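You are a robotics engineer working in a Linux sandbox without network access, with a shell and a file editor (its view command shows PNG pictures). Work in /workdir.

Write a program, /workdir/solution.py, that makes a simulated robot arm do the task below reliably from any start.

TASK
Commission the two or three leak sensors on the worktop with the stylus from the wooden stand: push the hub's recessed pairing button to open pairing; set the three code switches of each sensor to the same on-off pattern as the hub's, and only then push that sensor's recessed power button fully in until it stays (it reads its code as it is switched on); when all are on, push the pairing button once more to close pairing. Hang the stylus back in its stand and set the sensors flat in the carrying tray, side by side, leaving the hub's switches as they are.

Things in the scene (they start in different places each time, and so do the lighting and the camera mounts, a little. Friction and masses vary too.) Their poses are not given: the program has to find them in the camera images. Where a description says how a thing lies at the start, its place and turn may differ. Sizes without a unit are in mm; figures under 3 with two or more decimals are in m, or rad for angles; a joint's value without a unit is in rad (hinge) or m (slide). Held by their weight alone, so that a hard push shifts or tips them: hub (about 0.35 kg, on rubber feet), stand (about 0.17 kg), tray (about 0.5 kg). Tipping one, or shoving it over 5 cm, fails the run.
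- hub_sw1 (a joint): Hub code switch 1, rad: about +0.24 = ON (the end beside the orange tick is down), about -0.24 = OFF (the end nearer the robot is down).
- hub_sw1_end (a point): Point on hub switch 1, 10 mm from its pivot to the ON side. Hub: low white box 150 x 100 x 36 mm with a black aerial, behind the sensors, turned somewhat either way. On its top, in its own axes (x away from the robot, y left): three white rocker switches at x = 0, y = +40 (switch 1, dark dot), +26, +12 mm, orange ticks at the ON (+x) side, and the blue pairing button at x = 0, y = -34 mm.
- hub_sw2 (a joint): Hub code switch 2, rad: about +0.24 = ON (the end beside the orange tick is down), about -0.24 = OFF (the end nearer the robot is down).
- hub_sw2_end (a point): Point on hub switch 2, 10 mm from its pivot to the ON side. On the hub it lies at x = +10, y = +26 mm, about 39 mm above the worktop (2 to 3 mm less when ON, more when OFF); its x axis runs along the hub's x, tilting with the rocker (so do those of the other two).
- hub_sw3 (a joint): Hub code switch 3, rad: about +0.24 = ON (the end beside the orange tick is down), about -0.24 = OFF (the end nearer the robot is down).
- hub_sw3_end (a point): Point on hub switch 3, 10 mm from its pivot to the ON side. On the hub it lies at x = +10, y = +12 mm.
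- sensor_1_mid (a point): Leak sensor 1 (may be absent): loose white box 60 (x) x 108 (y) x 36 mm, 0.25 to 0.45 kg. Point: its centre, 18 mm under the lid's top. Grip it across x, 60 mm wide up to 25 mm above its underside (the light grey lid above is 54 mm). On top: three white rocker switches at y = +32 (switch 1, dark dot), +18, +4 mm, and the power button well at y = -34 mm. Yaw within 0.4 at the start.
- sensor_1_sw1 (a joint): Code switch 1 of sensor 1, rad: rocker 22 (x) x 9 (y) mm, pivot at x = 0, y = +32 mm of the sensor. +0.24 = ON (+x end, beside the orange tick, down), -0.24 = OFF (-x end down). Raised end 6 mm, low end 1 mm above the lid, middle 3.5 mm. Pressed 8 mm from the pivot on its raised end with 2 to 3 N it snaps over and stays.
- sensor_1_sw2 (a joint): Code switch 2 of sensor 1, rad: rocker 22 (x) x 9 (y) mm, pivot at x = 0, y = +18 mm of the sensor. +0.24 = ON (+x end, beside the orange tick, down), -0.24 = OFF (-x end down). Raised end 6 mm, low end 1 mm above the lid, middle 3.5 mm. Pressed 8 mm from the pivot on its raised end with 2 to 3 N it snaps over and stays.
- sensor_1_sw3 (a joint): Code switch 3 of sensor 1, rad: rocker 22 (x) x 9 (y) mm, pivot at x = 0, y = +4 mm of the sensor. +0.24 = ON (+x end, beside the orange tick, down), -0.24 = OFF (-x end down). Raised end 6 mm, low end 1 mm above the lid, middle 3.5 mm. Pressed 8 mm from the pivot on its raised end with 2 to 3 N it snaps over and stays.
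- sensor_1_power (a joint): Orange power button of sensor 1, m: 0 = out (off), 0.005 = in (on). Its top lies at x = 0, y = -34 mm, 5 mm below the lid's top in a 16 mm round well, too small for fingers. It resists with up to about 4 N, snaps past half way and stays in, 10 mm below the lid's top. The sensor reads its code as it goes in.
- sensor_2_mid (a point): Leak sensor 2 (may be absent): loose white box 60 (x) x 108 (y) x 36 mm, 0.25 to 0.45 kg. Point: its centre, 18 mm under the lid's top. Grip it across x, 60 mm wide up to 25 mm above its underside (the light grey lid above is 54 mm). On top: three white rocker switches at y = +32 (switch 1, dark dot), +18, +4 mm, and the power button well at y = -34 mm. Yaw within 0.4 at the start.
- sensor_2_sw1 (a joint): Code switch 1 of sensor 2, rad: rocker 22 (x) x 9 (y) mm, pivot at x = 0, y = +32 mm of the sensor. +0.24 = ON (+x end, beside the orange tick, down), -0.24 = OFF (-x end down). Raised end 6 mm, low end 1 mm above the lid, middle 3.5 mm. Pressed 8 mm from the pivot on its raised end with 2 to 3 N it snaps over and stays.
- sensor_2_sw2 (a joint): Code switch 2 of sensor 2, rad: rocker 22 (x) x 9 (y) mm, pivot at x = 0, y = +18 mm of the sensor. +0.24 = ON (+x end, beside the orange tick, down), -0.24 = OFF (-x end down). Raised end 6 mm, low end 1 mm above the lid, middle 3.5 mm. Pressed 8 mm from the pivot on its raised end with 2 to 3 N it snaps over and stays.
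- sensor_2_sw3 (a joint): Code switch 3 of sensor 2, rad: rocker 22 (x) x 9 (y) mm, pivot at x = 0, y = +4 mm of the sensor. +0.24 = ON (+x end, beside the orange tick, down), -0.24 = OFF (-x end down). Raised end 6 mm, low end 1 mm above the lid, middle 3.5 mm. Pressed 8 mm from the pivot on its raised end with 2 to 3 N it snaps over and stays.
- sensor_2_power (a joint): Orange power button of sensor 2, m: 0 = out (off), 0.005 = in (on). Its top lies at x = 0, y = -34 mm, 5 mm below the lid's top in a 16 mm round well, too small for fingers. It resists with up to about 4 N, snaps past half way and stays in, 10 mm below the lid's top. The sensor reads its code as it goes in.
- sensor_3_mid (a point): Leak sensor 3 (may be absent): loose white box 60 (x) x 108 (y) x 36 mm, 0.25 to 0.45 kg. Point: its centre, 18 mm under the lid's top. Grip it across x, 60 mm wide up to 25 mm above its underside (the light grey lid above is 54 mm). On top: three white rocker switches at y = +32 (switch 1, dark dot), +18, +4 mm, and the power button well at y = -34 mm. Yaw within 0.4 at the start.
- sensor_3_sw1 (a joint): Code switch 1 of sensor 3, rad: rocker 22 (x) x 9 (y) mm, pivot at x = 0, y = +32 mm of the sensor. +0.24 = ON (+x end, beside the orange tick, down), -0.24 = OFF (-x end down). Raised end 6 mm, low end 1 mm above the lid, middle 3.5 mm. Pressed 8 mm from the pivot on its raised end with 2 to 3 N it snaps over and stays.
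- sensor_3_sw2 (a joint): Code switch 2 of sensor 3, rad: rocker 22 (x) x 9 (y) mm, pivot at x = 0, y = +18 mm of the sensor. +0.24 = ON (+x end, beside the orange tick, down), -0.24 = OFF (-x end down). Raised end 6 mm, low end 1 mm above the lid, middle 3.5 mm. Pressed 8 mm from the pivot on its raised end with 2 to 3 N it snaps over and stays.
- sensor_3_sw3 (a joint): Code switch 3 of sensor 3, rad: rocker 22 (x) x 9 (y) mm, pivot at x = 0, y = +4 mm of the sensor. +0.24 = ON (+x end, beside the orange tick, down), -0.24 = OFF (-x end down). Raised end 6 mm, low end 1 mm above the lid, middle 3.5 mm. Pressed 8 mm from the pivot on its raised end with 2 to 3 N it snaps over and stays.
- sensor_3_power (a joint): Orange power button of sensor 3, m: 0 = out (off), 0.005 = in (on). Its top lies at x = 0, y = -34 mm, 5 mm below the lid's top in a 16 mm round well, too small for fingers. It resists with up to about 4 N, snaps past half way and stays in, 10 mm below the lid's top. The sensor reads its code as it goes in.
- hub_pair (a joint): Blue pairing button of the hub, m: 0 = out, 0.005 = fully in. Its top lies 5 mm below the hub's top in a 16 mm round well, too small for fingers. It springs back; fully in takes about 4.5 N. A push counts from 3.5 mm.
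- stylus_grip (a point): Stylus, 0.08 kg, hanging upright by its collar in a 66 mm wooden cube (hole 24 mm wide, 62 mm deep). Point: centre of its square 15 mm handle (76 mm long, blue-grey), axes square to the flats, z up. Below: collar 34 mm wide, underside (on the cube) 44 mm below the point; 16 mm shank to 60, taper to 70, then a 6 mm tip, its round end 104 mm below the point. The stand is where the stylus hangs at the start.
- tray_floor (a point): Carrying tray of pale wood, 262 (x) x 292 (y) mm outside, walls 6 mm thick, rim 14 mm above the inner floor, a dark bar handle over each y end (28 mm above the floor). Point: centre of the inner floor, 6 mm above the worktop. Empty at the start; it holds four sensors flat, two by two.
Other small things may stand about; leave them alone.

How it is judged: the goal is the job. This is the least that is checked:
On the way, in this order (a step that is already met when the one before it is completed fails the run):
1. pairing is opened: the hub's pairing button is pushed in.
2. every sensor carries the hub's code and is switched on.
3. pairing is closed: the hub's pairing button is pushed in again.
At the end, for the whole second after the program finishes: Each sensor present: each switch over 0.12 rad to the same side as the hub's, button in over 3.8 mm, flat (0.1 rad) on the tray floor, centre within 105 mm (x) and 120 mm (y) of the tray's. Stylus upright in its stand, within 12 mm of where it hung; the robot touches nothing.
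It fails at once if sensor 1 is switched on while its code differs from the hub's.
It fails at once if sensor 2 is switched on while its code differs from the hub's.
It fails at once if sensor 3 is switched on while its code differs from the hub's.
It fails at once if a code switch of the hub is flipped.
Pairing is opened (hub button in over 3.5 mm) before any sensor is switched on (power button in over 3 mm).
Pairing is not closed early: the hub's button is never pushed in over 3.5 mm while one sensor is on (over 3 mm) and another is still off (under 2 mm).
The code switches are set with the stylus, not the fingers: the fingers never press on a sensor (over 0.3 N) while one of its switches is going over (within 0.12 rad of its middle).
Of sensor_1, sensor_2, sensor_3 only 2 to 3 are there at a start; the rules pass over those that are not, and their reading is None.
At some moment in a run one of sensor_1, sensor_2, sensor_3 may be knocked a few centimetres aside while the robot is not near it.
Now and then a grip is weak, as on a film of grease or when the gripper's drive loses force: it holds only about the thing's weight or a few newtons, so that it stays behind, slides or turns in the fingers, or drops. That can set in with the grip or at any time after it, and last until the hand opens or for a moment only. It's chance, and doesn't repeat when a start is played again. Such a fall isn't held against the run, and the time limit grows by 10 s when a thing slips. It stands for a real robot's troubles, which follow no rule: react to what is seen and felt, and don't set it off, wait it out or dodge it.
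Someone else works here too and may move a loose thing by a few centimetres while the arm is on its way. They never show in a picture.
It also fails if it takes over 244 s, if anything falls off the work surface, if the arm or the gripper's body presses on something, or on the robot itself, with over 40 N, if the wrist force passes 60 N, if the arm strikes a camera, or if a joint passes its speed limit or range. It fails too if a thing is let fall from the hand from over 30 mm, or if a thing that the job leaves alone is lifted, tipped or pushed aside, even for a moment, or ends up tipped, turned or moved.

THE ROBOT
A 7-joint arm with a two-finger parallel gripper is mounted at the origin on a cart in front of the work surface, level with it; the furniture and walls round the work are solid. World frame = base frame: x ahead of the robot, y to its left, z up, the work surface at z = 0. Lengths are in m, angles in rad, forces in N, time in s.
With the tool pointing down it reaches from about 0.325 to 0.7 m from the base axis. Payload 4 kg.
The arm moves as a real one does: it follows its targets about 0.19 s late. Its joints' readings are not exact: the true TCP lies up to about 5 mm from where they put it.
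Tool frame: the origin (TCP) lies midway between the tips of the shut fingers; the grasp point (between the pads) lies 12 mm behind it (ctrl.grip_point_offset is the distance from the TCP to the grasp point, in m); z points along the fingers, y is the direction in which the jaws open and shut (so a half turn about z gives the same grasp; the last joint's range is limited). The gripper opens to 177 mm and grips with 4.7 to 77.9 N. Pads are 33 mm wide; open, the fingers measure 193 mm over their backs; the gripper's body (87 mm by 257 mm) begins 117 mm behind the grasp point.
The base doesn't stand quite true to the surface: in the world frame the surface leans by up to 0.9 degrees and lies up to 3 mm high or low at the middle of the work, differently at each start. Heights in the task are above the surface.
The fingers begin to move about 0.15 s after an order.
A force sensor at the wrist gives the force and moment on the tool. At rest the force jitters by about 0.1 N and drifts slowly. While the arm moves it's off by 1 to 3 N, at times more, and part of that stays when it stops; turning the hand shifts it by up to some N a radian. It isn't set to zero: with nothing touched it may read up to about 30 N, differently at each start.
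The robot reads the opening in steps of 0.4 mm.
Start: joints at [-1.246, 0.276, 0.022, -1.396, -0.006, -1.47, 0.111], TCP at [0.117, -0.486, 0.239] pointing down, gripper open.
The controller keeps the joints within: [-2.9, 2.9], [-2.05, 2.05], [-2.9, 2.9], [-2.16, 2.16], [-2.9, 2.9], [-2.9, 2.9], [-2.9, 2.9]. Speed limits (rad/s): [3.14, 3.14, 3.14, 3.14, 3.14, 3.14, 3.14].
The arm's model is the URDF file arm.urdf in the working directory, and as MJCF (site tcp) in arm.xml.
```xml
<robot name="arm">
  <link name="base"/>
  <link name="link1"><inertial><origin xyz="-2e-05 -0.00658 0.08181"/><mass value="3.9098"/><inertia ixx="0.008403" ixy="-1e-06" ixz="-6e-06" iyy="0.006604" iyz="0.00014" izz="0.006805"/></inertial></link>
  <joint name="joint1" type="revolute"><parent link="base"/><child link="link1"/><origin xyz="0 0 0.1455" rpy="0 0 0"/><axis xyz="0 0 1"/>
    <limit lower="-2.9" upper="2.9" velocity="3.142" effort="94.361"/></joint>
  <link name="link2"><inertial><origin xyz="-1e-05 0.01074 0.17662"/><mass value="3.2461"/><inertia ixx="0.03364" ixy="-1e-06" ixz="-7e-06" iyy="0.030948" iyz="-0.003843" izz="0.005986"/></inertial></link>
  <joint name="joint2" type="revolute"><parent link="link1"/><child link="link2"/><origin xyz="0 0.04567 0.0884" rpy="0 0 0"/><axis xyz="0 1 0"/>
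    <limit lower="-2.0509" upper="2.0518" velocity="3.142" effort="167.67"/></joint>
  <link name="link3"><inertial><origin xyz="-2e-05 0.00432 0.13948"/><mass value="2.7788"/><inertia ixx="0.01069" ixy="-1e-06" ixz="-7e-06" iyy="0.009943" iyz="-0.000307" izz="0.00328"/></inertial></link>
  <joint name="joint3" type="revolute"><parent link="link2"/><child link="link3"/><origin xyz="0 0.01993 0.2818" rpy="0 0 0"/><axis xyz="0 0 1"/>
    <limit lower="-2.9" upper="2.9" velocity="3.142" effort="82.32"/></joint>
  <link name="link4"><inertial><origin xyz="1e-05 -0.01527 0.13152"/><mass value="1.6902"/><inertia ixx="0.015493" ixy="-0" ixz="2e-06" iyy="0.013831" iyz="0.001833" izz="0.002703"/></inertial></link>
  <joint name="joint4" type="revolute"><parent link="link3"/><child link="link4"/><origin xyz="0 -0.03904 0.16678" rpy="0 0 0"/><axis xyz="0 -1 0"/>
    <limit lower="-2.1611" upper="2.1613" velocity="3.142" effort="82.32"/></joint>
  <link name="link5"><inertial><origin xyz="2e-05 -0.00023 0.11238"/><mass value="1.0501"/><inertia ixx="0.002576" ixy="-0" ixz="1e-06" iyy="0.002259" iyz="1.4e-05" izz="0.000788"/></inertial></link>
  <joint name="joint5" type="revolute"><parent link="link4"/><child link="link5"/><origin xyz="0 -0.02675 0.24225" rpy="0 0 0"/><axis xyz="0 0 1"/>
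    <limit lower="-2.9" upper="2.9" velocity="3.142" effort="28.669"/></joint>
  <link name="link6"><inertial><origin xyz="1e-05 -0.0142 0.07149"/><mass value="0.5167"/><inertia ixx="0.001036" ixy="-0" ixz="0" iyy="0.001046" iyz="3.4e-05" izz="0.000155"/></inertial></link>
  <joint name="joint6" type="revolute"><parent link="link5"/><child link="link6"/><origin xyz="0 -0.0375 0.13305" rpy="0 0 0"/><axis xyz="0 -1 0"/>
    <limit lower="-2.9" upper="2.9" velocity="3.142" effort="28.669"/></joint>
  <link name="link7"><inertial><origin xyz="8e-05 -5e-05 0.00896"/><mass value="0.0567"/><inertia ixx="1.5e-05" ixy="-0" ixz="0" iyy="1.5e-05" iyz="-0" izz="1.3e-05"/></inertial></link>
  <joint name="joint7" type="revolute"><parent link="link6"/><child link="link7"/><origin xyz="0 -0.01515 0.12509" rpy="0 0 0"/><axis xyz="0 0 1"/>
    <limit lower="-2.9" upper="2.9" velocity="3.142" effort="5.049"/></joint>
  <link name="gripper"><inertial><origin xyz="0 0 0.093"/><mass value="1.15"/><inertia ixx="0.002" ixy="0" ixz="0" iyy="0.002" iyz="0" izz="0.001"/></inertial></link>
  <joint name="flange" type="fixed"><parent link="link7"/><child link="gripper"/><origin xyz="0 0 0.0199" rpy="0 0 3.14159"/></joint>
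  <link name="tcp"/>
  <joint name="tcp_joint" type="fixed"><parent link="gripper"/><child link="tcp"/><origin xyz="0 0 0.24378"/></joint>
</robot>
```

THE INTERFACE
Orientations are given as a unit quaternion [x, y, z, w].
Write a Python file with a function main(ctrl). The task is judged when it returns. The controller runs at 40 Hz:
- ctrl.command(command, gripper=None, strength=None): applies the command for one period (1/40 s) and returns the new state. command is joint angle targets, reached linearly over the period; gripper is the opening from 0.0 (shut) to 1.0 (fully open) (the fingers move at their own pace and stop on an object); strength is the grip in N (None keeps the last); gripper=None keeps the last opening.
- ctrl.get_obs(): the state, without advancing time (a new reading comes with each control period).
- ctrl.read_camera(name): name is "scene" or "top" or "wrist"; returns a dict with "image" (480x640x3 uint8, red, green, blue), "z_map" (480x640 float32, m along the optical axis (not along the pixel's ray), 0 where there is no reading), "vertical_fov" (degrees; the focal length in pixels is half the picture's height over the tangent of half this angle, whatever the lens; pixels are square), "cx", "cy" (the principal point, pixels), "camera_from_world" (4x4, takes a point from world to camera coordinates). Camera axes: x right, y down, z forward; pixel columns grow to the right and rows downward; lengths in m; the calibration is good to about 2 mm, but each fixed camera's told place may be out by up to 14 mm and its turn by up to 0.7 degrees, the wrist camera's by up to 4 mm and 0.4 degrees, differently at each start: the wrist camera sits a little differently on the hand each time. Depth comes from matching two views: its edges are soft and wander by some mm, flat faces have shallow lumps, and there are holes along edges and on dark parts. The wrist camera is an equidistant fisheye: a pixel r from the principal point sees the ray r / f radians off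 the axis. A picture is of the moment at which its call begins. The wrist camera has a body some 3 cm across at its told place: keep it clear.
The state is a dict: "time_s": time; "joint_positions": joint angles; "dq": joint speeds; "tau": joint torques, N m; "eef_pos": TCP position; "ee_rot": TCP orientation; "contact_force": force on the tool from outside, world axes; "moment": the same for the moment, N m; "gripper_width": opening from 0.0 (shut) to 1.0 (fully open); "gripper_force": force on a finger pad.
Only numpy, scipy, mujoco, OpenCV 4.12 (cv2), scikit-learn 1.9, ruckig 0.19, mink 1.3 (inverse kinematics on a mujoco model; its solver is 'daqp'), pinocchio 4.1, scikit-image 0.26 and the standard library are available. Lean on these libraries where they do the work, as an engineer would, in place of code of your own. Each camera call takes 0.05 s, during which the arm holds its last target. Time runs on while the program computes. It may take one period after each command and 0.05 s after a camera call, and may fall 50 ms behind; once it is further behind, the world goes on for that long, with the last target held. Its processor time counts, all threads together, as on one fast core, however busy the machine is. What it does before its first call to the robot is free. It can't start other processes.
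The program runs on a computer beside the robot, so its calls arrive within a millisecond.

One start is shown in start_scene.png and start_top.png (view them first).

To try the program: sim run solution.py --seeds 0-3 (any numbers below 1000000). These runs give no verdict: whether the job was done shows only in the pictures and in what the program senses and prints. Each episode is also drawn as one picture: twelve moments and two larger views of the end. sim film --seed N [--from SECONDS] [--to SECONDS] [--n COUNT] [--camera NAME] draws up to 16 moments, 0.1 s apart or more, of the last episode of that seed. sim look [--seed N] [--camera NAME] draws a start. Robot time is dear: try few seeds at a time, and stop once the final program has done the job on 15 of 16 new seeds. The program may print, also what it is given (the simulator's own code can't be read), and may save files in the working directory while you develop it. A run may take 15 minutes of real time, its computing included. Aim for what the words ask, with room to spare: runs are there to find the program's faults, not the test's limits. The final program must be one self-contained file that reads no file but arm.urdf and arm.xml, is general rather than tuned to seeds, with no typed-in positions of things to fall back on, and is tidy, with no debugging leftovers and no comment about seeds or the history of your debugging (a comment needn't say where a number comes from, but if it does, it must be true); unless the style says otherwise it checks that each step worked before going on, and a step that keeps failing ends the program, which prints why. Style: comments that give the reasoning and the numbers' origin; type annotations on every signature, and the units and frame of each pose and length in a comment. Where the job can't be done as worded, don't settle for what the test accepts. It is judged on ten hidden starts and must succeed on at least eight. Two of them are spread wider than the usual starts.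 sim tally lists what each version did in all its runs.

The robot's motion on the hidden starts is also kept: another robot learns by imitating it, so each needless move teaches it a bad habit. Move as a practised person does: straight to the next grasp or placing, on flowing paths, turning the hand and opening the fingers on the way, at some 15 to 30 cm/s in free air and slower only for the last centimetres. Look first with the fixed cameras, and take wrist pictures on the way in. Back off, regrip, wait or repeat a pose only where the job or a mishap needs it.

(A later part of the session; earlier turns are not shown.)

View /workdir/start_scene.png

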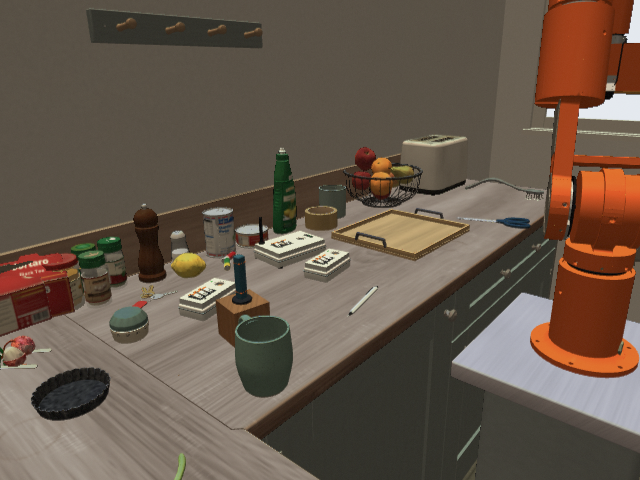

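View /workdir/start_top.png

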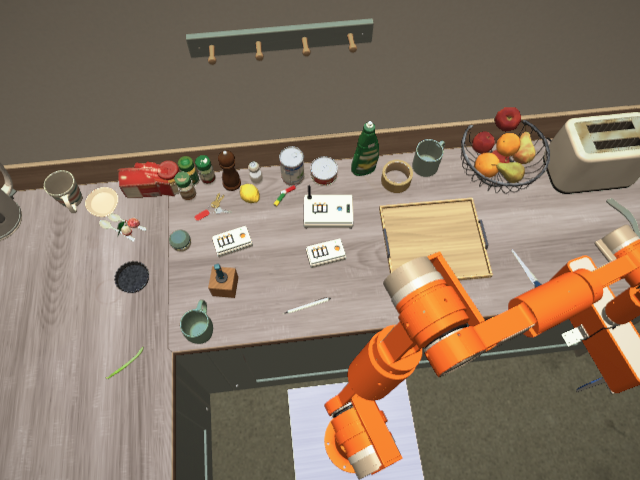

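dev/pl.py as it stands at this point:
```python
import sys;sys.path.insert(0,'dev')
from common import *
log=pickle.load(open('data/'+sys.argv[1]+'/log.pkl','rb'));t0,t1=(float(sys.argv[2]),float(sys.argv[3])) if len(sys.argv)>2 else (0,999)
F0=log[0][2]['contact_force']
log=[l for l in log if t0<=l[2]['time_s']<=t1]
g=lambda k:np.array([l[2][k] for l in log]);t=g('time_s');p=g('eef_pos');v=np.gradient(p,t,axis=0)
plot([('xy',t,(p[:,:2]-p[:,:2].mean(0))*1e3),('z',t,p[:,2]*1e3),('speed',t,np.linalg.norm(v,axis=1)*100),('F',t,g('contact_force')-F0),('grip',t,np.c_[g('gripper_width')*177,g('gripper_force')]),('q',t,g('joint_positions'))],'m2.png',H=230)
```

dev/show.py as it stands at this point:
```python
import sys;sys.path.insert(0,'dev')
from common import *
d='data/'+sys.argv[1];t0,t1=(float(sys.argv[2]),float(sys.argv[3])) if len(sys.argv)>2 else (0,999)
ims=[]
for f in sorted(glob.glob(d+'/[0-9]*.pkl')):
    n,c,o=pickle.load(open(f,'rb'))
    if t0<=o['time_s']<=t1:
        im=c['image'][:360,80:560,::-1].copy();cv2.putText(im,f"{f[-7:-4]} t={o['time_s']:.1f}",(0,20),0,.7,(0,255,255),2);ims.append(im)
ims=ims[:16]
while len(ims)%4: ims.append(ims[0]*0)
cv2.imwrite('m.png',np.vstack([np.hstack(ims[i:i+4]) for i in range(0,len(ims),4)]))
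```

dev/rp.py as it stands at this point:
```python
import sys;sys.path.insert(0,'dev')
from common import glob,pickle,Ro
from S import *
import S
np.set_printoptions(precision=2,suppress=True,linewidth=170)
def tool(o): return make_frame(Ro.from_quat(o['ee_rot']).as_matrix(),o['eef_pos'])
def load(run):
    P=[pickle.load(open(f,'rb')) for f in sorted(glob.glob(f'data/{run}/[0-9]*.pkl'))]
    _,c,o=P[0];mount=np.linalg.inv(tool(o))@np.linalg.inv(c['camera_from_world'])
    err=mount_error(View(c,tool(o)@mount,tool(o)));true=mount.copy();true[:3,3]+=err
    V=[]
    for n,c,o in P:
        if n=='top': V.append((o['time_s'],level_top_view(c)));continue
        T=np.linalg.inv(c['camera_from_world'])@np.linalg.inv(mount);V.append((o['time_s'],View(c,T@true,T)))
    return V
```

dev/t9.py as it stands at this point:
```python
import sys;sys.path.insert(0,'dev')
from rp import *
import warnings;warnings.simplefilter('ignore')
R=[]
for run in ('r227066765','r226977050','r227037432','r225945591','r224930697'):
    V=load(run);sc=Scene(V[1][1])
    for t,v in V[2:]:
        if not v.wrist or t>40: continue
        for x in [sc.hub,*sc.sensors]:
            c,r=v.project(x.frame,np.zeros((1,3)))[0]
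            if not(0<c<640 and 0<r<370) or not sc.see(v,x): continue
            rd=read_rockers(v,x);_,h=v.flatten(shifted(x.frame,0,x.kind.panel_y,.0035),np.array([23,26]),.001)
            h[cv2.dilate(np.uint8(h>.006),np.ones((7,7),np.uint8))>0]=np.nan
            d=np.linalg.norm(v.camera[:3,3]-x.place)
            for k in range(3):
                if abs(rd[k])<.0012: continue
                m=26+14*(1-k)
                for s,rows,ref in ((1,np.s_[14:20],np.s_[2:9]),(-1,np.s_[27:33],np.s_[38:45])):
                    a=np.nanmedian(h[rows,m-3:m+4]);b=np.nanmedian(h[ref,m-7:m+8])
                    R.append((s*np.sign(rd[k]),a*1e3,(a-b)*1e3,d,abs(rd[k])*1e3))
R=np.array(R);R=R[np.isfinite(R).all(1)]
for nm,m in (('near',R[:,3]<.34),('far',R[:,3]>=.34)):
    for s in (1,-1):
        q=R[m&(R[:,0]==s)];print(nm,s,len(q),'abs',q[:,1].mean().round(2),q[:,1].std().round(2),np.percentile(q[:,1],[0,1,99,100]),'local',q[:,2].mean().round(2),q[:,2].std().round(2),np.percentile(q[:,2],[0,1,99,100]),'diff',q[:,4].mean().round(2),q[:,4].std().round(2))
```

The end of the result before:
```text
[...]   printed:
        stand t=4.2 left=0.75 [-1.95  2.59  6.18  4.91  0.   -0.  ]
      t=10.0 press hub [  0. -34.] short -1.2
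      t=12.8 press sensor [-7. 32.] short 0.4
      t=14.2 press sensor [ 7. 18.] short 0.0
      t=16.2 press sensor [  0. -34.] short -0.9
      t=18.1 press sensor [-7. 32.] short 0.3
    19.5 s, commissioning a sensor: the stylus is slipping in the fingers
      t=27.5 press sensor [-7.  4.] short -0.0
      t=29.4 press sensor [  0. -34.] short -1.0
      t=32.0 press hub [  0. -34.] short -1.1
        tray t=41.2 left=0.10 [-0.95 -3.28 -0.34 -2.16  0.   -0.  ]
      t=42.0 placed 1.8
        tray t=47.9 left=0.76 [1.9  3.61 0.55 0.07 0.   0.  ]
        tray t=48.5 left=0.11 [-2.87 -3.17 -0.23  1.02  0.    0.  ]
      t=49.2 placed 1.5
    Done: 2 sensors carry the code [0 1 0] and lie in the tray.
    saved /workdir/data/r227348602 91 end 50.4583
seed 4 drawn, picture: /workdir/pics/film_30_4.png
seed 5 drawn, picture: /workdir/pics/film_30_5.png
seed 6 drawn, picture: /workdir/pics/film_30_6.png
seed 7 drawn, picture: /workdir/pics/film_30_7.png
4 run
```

```bash
cd /workdir; python dev/pl.py r227348602 17 28; cp m2.png m3.png;  python dev/pl.py r227364097 11 18; python dev/show.py r227348602 18 27
cat > dev/t10.py <<'E'
import sys;sys.path.insert(0,'dev')
from rp import *
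for run in sys.argv[1:]:
    V=load(run);sc=Scene(V[1][1]);print(run);out=[]
    for t,v in V[2:]:
        if not v.wrist: continue
        h=find_hold(v)
        if h is None and t>15: break
        for x in [sc.hub,*sc.sensors]:
            c,r=v.project(x.frame,np.zeros((1,3)))[0]
            if 0<c<640 and 0<r<370 and sc.see(v,x) and h:
                tip=into(x.frame,out_of(v.tool,h.tip))*1e3-(0,0,3)
                if tip[2]<5 and abs(tip[0])<20 and abs(tip[1])<50: out.append(f'{t:.1f} {tip.round(1)}')
    print('; '.join(out))
E
python dev/t10.py r227371343 r227364097 r227359764 r227348602
```

View /workdir/m3.png

View /workdir/m2.png

View /workdir/m.png

```text
r227371343
9.8 [  0.8 -33.  -11.4]; 10.3 [ -2.3 -33.9   1.2]; 12.4 [ 8.3 31.4  1. ]; 13.9 [ 8.4 18.5  1. ]; 15.5 [8.5 3.9 0.7]; 17.5 [  0.8 -33.7 -11. ]; 18.0 [ -2.3 -33.2   3.1]; 19.5 [ 8.  18.5  1. ]; 21.0 [8.3 4.  0.7]; 22.9 [  1.2 -34.7 -11.5]; 23.4 [ -1.8 -35.7  -1.1]; 25.5 [ 8.1 33.4  1. ]; 27.0 [ 7.5 19.   0.7]; 28.9 [  0.2 -33.9 -11.1]; 31.7 [  0.8 -34.4 -11.3]
r227364097
9.8 [  1.1 -33.  -10.7]; 12.4 [-6.2 31.7  3.8]; 13.9 [ 8.2 18.4  1.7]; 15.4 [-6.1  4.9  3.5]; 17.2 [  0.9 -32.8 -10.9]; 19.3 [ 9.2 18.2  1.3]; 21.3 [  1.2 -33.7 -10.7]; 21.8 [ -3.5 -33.6   1.1]; 23.1 [-6.7 33.1  2.3]; 24.5 [ 8.5 19.6  1.8]; 26.5 [  0.9 -32.8 -10.8]; 29.0 [  0.3 -34.5 -10.9]; 29.5 [ -2.6 -31.9   3.9]
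r227359764
9.9 [  1.2 -33.6 -11.2]; 10.4 [ -1.7 -32.8   1.2]; 12.6 [ 8.4 17.8  0.9]; 14.6 [  1.  -32.4 -11. ]; 15.1 [ -2.5 -34.9   4.4]; 16.6 [ 8.4 18.4  0.9]; 18.6 [  1.9 -33.4 -10.8]; 19.1 [ -0.8 -33.2   3.3]; 20.4 [ 8.6 18.5  0.8]; 21.9 [-6.3  3.9  2.9]; 23.8 [  1.5 -33.4 -11. ]; 26.2 [  0.7 -33.8 -11. ]; 26.7 [ -1.4 -34.3   4.7]
r227348602
10.0 [  1.5 -30.7 -11.3]; 12.8 [-8.1 32.4  2. ]; 14.2 [ 8.1 19.1  1.9]; 16.2 [  0.3 -32.5 -10.6]; 16.7 [ -2.7 -34.4   1.4]; 18.1 [-7.5 32.3  2.2]
```

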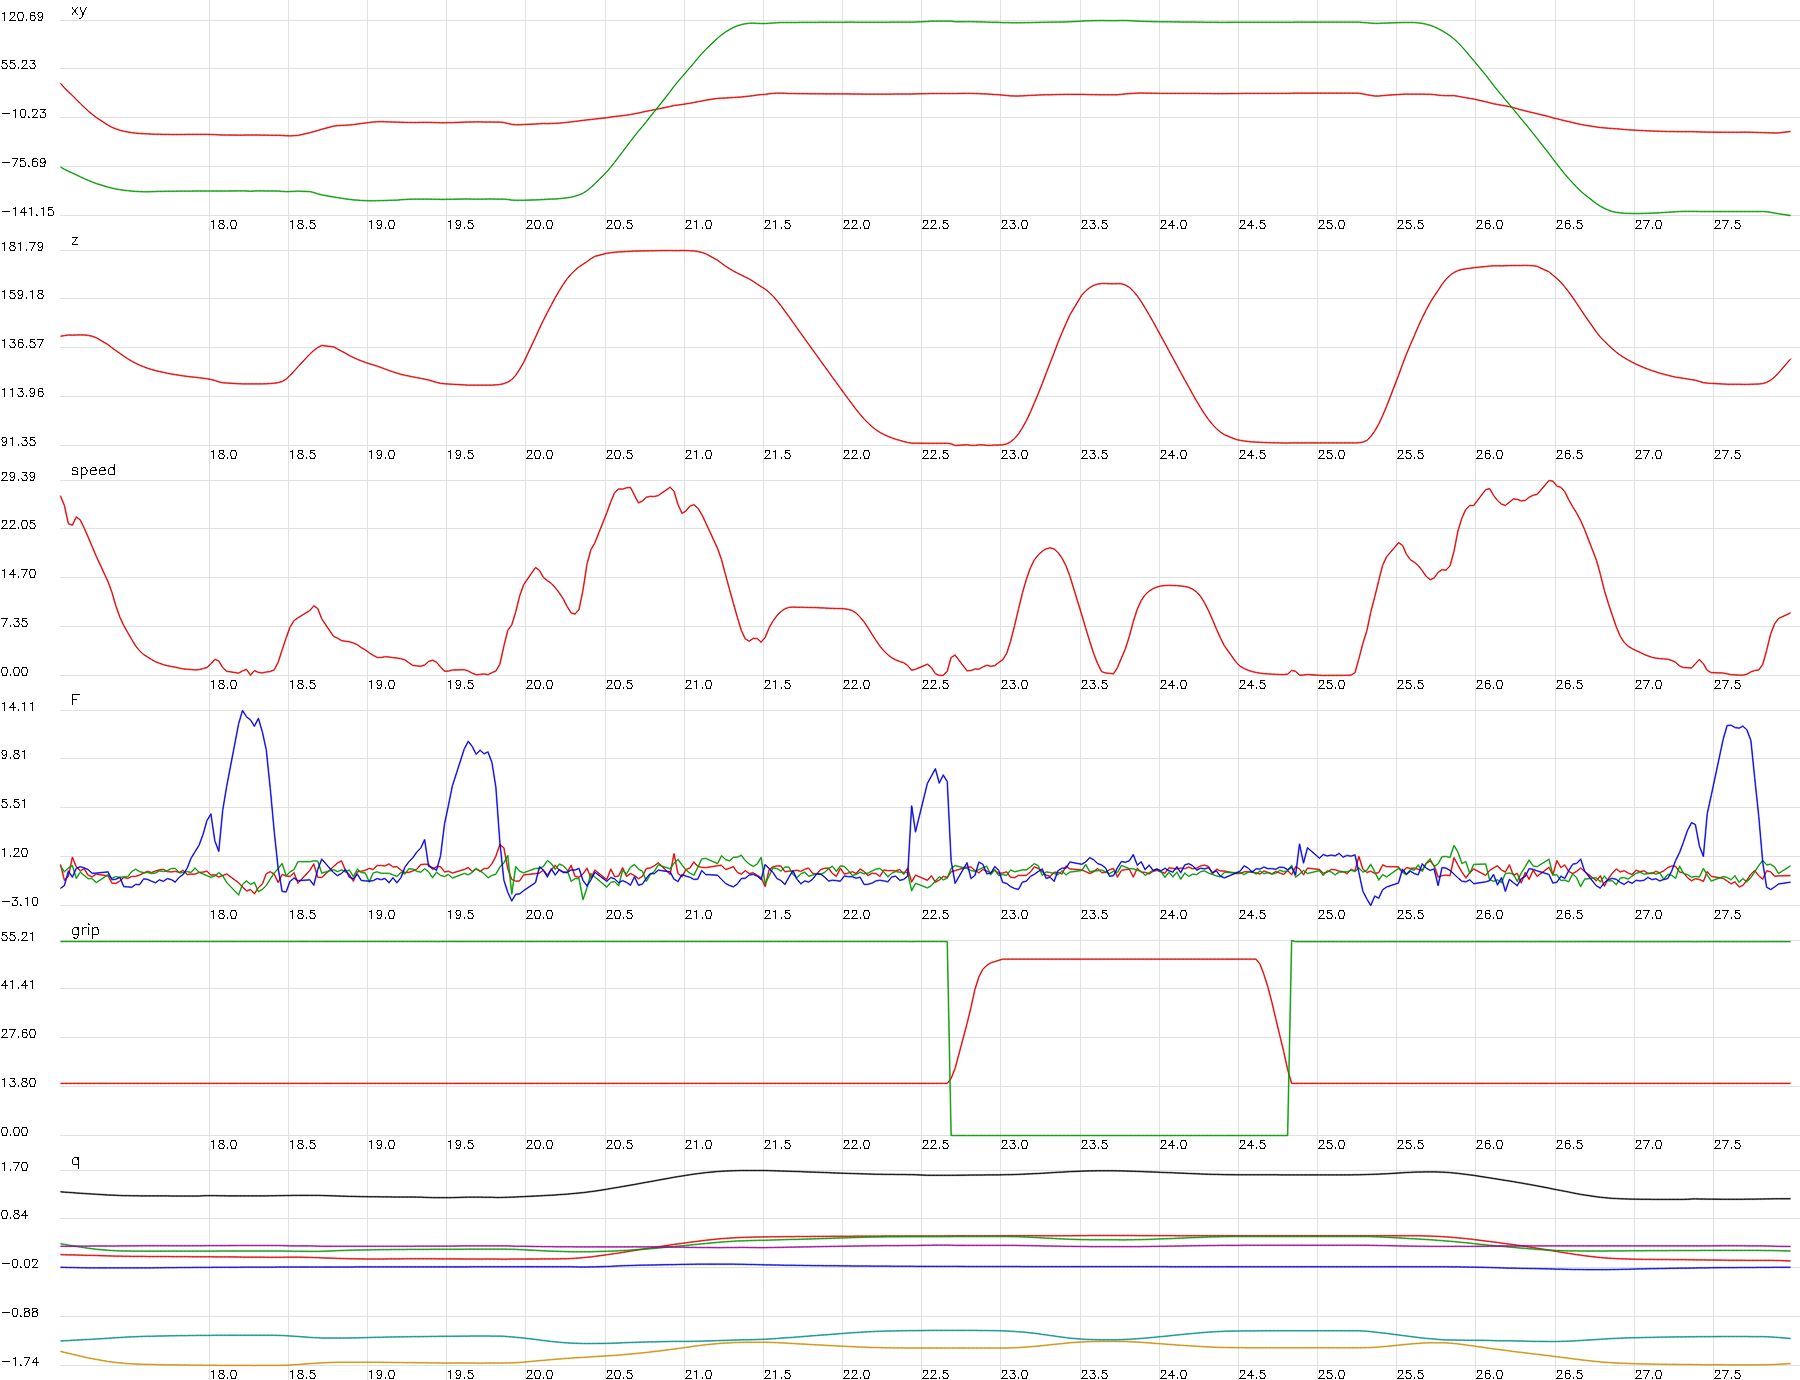

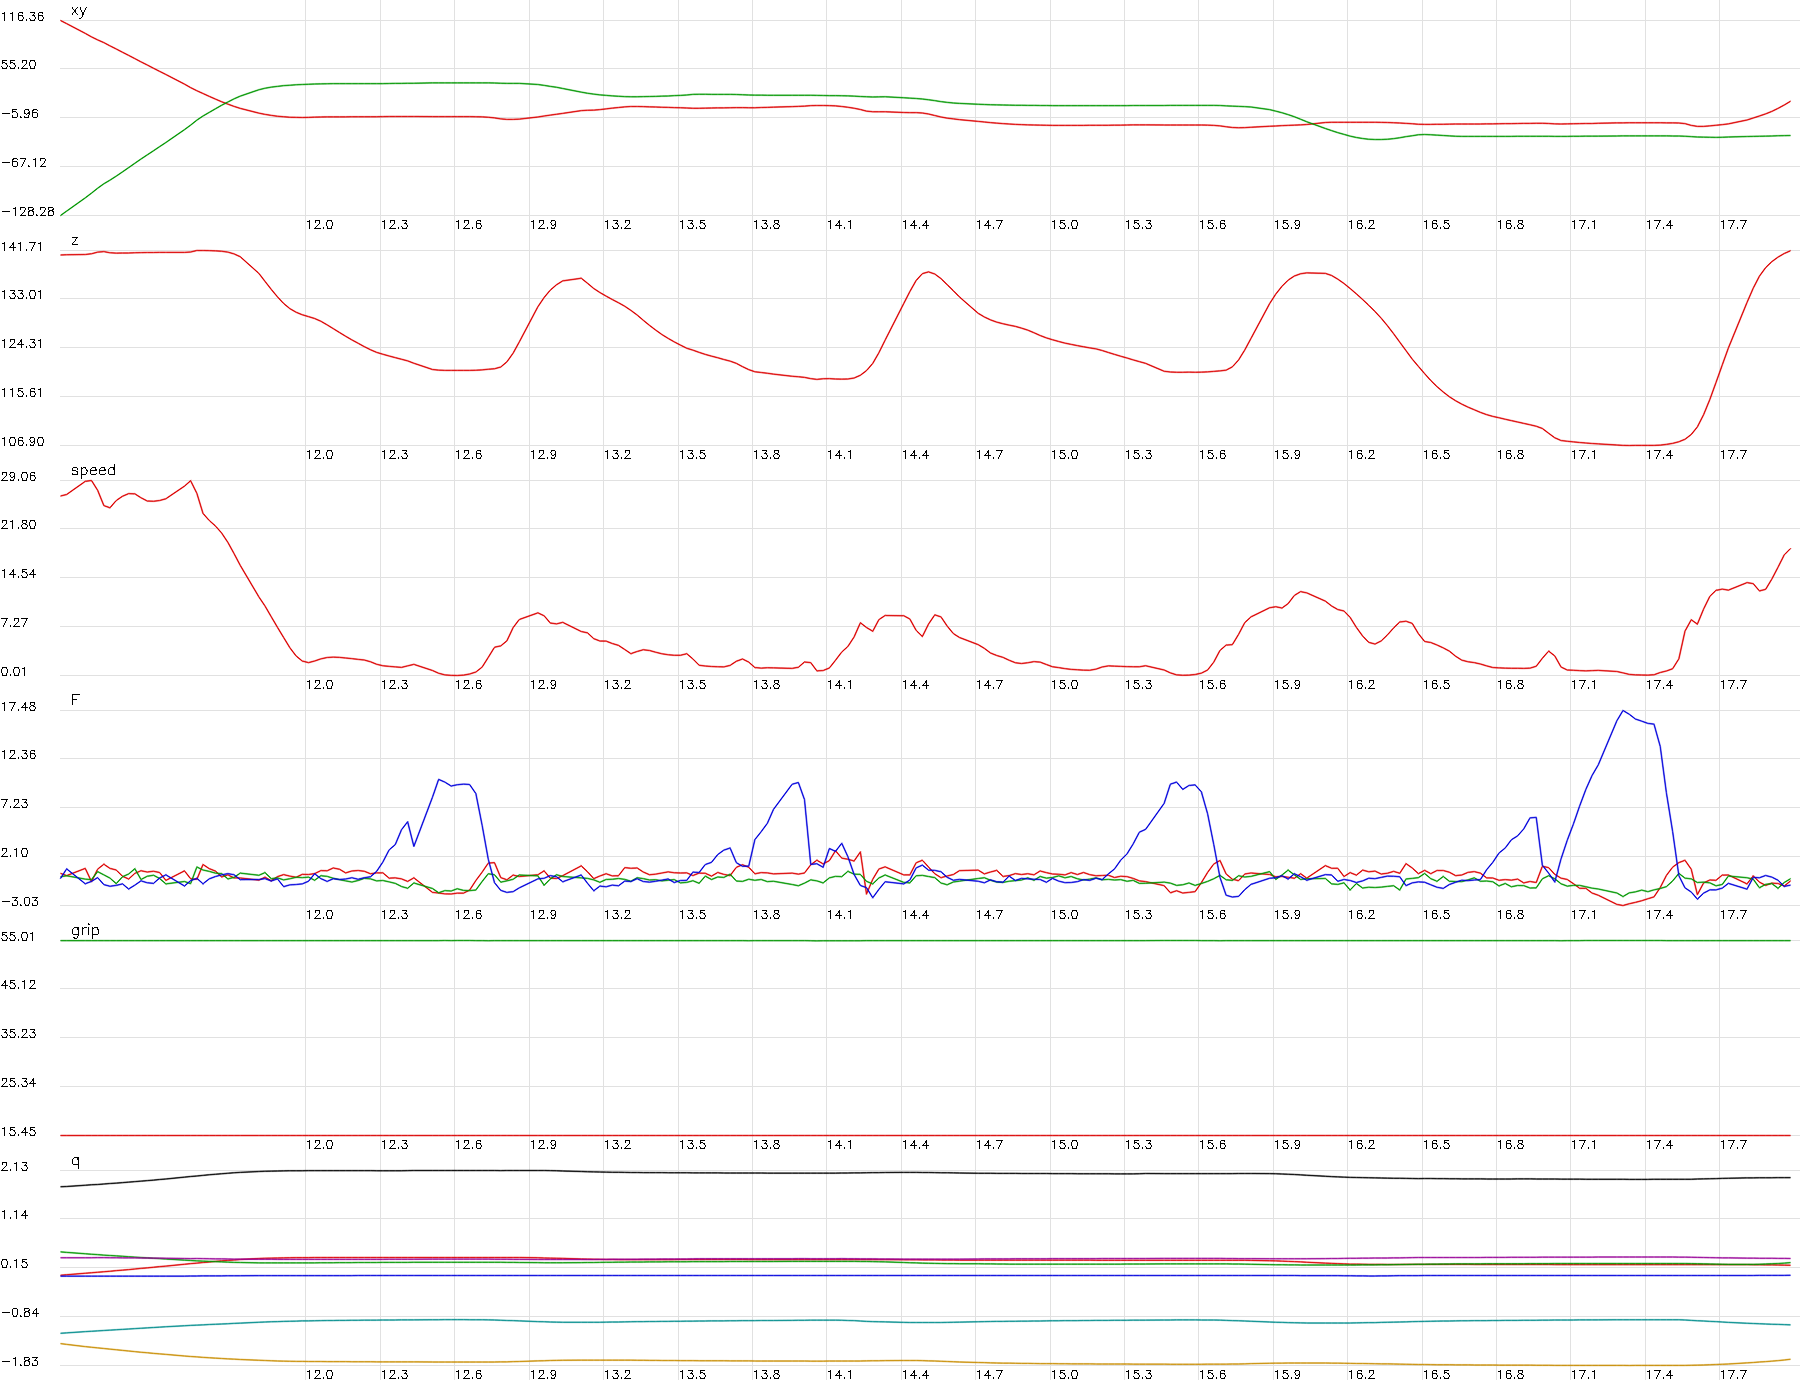

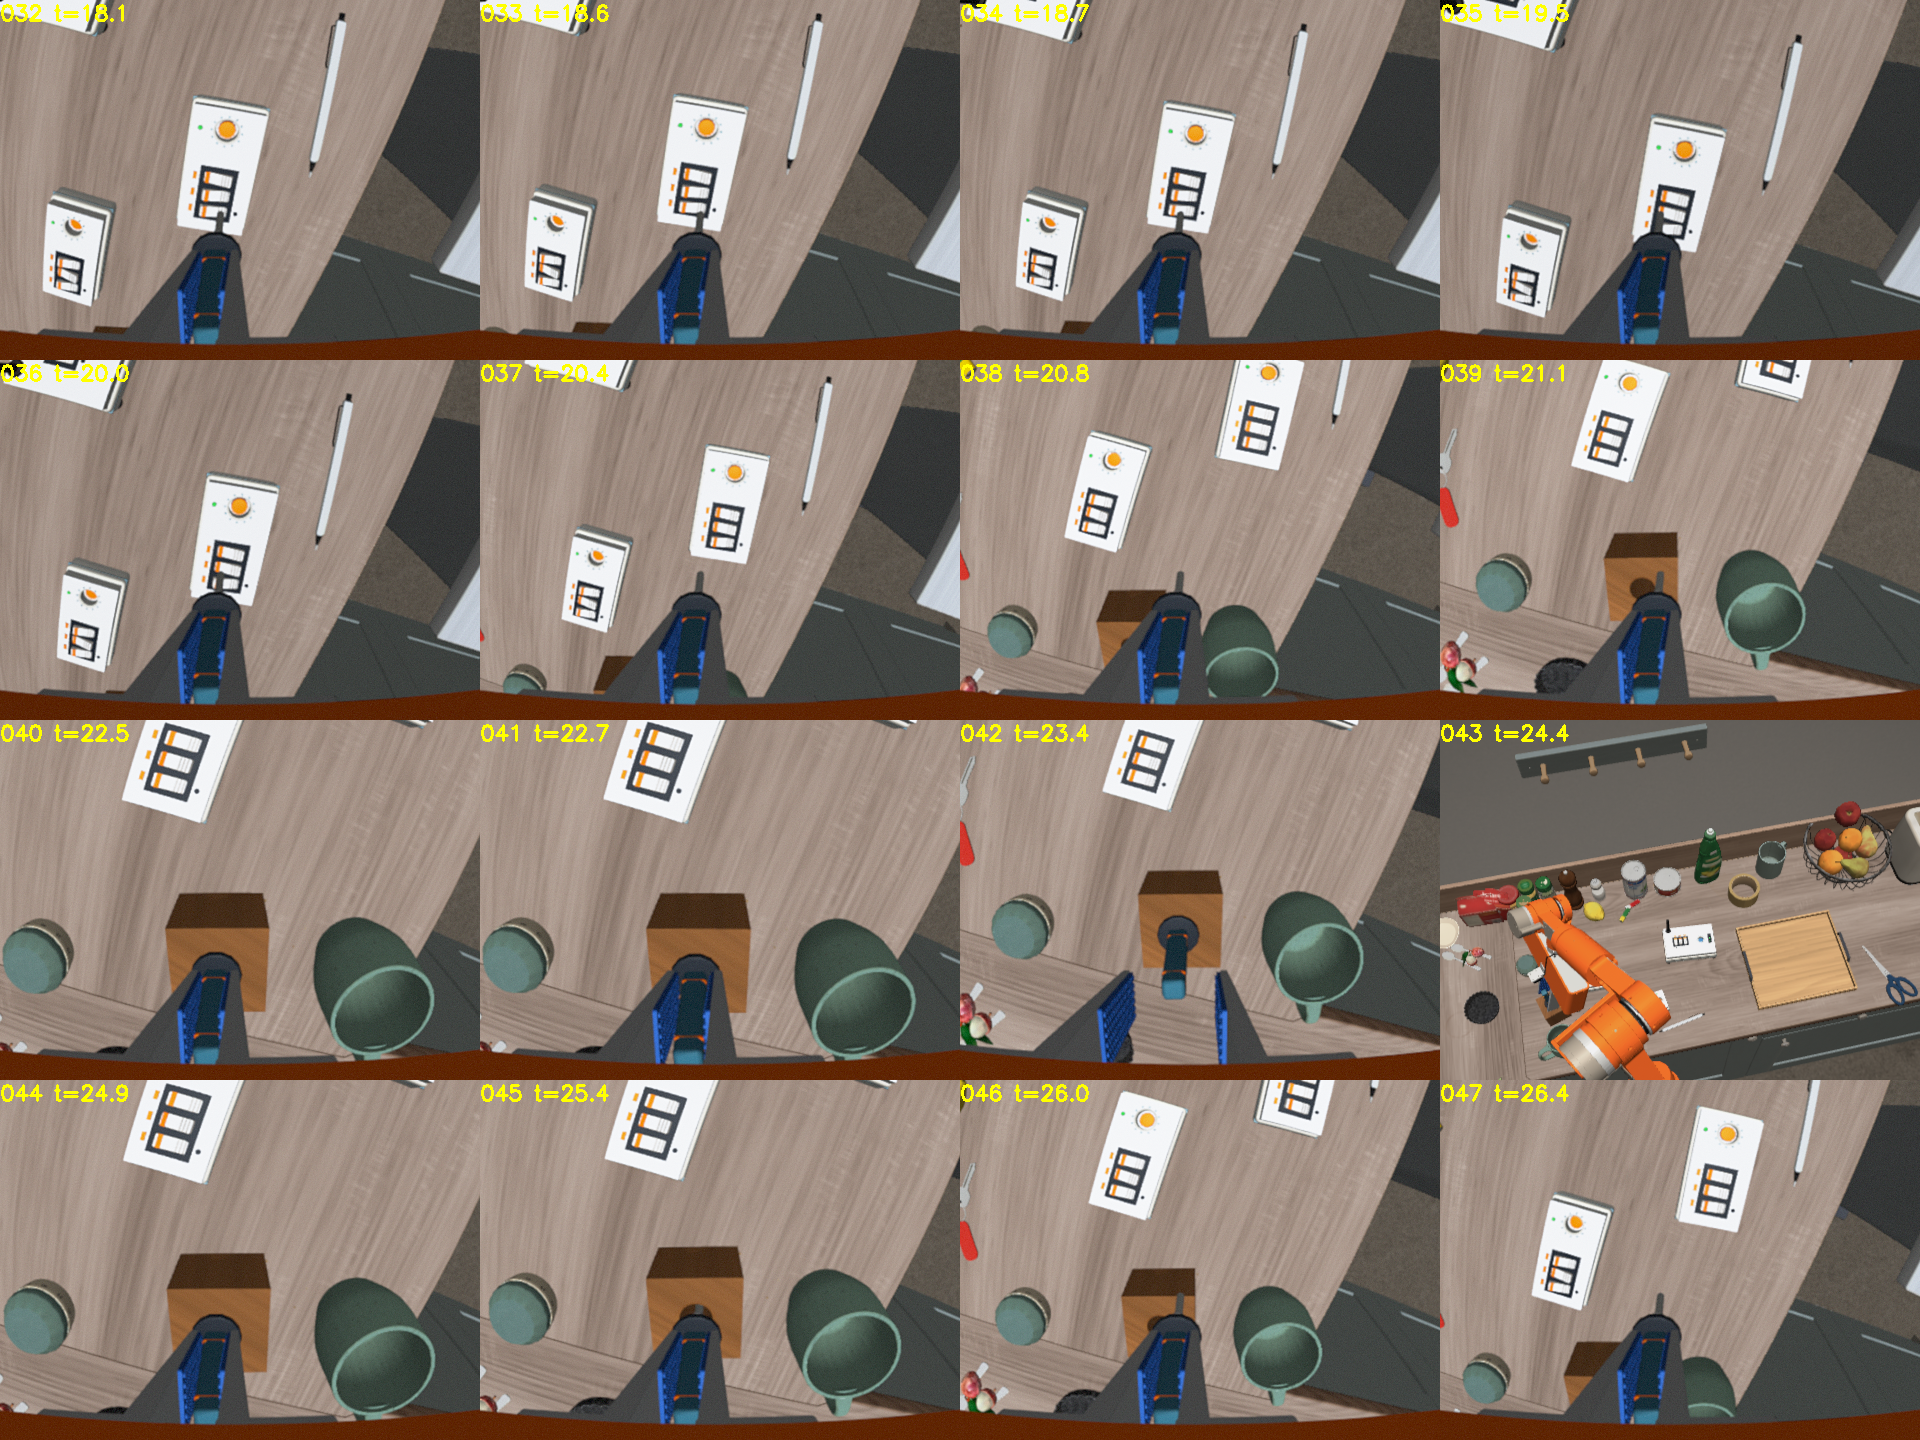

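```bash
cd /workdir; cat > dev/tip.py <<'E'
from S import *
def find_tip(view,hold):
    axis=np.array([np.sin(hold.lean),0,np.cos(hold.lean)])
    cell, half = 0.25 * MM, np.array([64, 40])
    sight_line = hold.tip - into(view.tool, view.camera[:3, 3]);sight_line /= np.linalg.norm(sight_line)
    across = np.cross(sight_line, axis);across /= np.linalg.norm(across)
    screen = make_frame(np.column_stack([np.cross(across, sight_line), across, sight_line]), hold.tip)
    grey = view.flatten(view.tool @ screen, half, cell)[0].max(axis=-1)
    x, y = np.meshgrid(*(np.arange(-n, n + 1) * cell for n in (24, 24)), indexing="ij")
    outside = np.hypot(np.maximum(x, 0), y) - TIP_RADIUS
    rod, halo = outside < -0.8 * MM, (outside > 0.8 * MM) & (outside < 2.5 * MM)
    halfway = (np.percentile(grey, 5) + np.median(grey)) / 2
    weights = np.float32(np.where(outside < 0, -1.0, np.where(outside < 2.5 * MM, 1.0, 0.0)))
    scores = cv2.matchTemplate(np.float32(np.clip(grey / halfway - 1, -0.25, 0.25)), weights, cv2.TM_CCORR)
    i, j = np.unravel_index(np.argmax(scores), scores.shape)
    there = grey[i:i + x.shape[0], j:j + x.shape[1]]
    if np.percentile(there[halo], 5) < 1.4 * np.percentile(there[rod], 90): return None
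    return out_of(screen, np.r_[(np.array([i, j]) + 24 - half) * cell, 0])
E
cat > dev/t11.py <<'E'
import sys;sys.path.insert(0,'dev')
from rp import *
from tip import find_tip
d=mujoco.MjData(ARM_MODEL)
for r in ('r227371343','r227364097','r227359764','r227348602','r227037432','r226977050'):
    V=load(r);A=[(t,v,find_hold(v)) for t,v in V[2:] if 7<t<22 and v.wrist]
    b=np.array([p-h.tip for t,v,h in A if h and (p:=find_tip(v,h)) is not None])
    N=[]
    for t,v,h in A:
        p,c=v.patch(v.tool,(-.05,-.0045,-.1),(.08,.0045,.075));h=h or A[0][2];ax=np.array([np.sin(h.lean),0,np.cos(h.lean)]);q=p-h.tip
        run=q@ax+.063;ah=q@np.array([ax[2],0,-ax[0]])-.0075;N.append((((ah>.0025)&(ah<.011)&(abs(run)<.01)).sum(),is_teal(c).sum()))
    print(r,len(A),'none',[t for t,v,h in A if h is None],'silh',len(b),b.mean(0)*1e3,b.std(0)*1e3,'collar pts',np.min(N,0),np.median(N,0))
    log=pickle.load(open(f'data/{r}/log.pkl','rb'));F=np.array([l[2]['contact_force'][2] for l in log]);F-=np.median(F);E=[]
    for i in range(300,len(log)-1):
        if F[i]>1.5 and F[i+1]>1.5 and F[i-12:i].max()<1.5 and log[i][2]['time_s']<27:
            d.qpos[:]=log[i][0];mujoco.mj_kinematics(ARM_MODEL,d);E.append((log[i][2]['eef_pos']-d.site_xpos[0])*1e3)
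    print('   tracking at contact',np.mean(E,0),np.std(E,0))
V=load('r227348602');t,v=[x for x in V if abs(x[0]-19.5)<.06][0]
p,c=v.patch(v.tool,(-.05,-.0045,-.1),(.08,.0045,.075));im=np.full((900,700,3),255,np.uint8)
for q,k,tl in zip(p,c,is_teal(c)): cv2.circle(im,(int(q[0]*5e3+250),int(q[2]*5e3+500)),1,(0,160,0) if tl else (0,0,255),-1)
cv2.imwrite('m.png',im)
E
python dev/t11.py
```

View /workdir/m.png

```text
r227371343 27 none [] silh 5 [-0.16 -0.32 -0.04] [0.18 0.25 0.03] collar pts [ 147 1233] [ 159. 1252.]
   tracking at contact [0.55 0.03 3.88] [0.36 0.49 0.66]
r227364097 27 none [] silh 5 [-0.16 -0.37 -0.04] [0.19 0.12 0.02] collar pts [ 157 1300] [ 169. 1317.]
   tracking at contact [0.56 0.5  3.79] [0.58 0.89 0.55]
r227359764 26 none [] silh 7 [-0.47 -0.3  -0.08] [0.32 0.03 0.04] collar pts [ 144 1580] [ 160.  1599.5]
   tracking at contact [0.41 0.24 3.54] [0.46 0.33 0.43]
r227348602 29 none [19.5333] silh 10 [-0.48 -0.74 -0.1 ] [0.44 0.14 0.05] collar pts [ 142 1505] [ 160. 1533.]
   tracking at contact [0.42 0.59 3.5 ] [0.25 0.87 0.28]
r227037432 26 none [] silh 7 [-1.31 -1.03 -0.23] [0.39 0.14 0.05] collar pts [ 130 1534] [ 159.  1577.5]
   tracking at contact [0.48 0.55 3.38] [0.38 0.83 0.4 ]
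r226977050 28 none [] silh 2 [-0.88  0.01 -0.11] [0.6  0.2  0.09] collar pts [ 148 1435] [ 158. 1459.]
   tracking at contact [0.57 0.06 3.39] [0.49 0.48 0.49]
```

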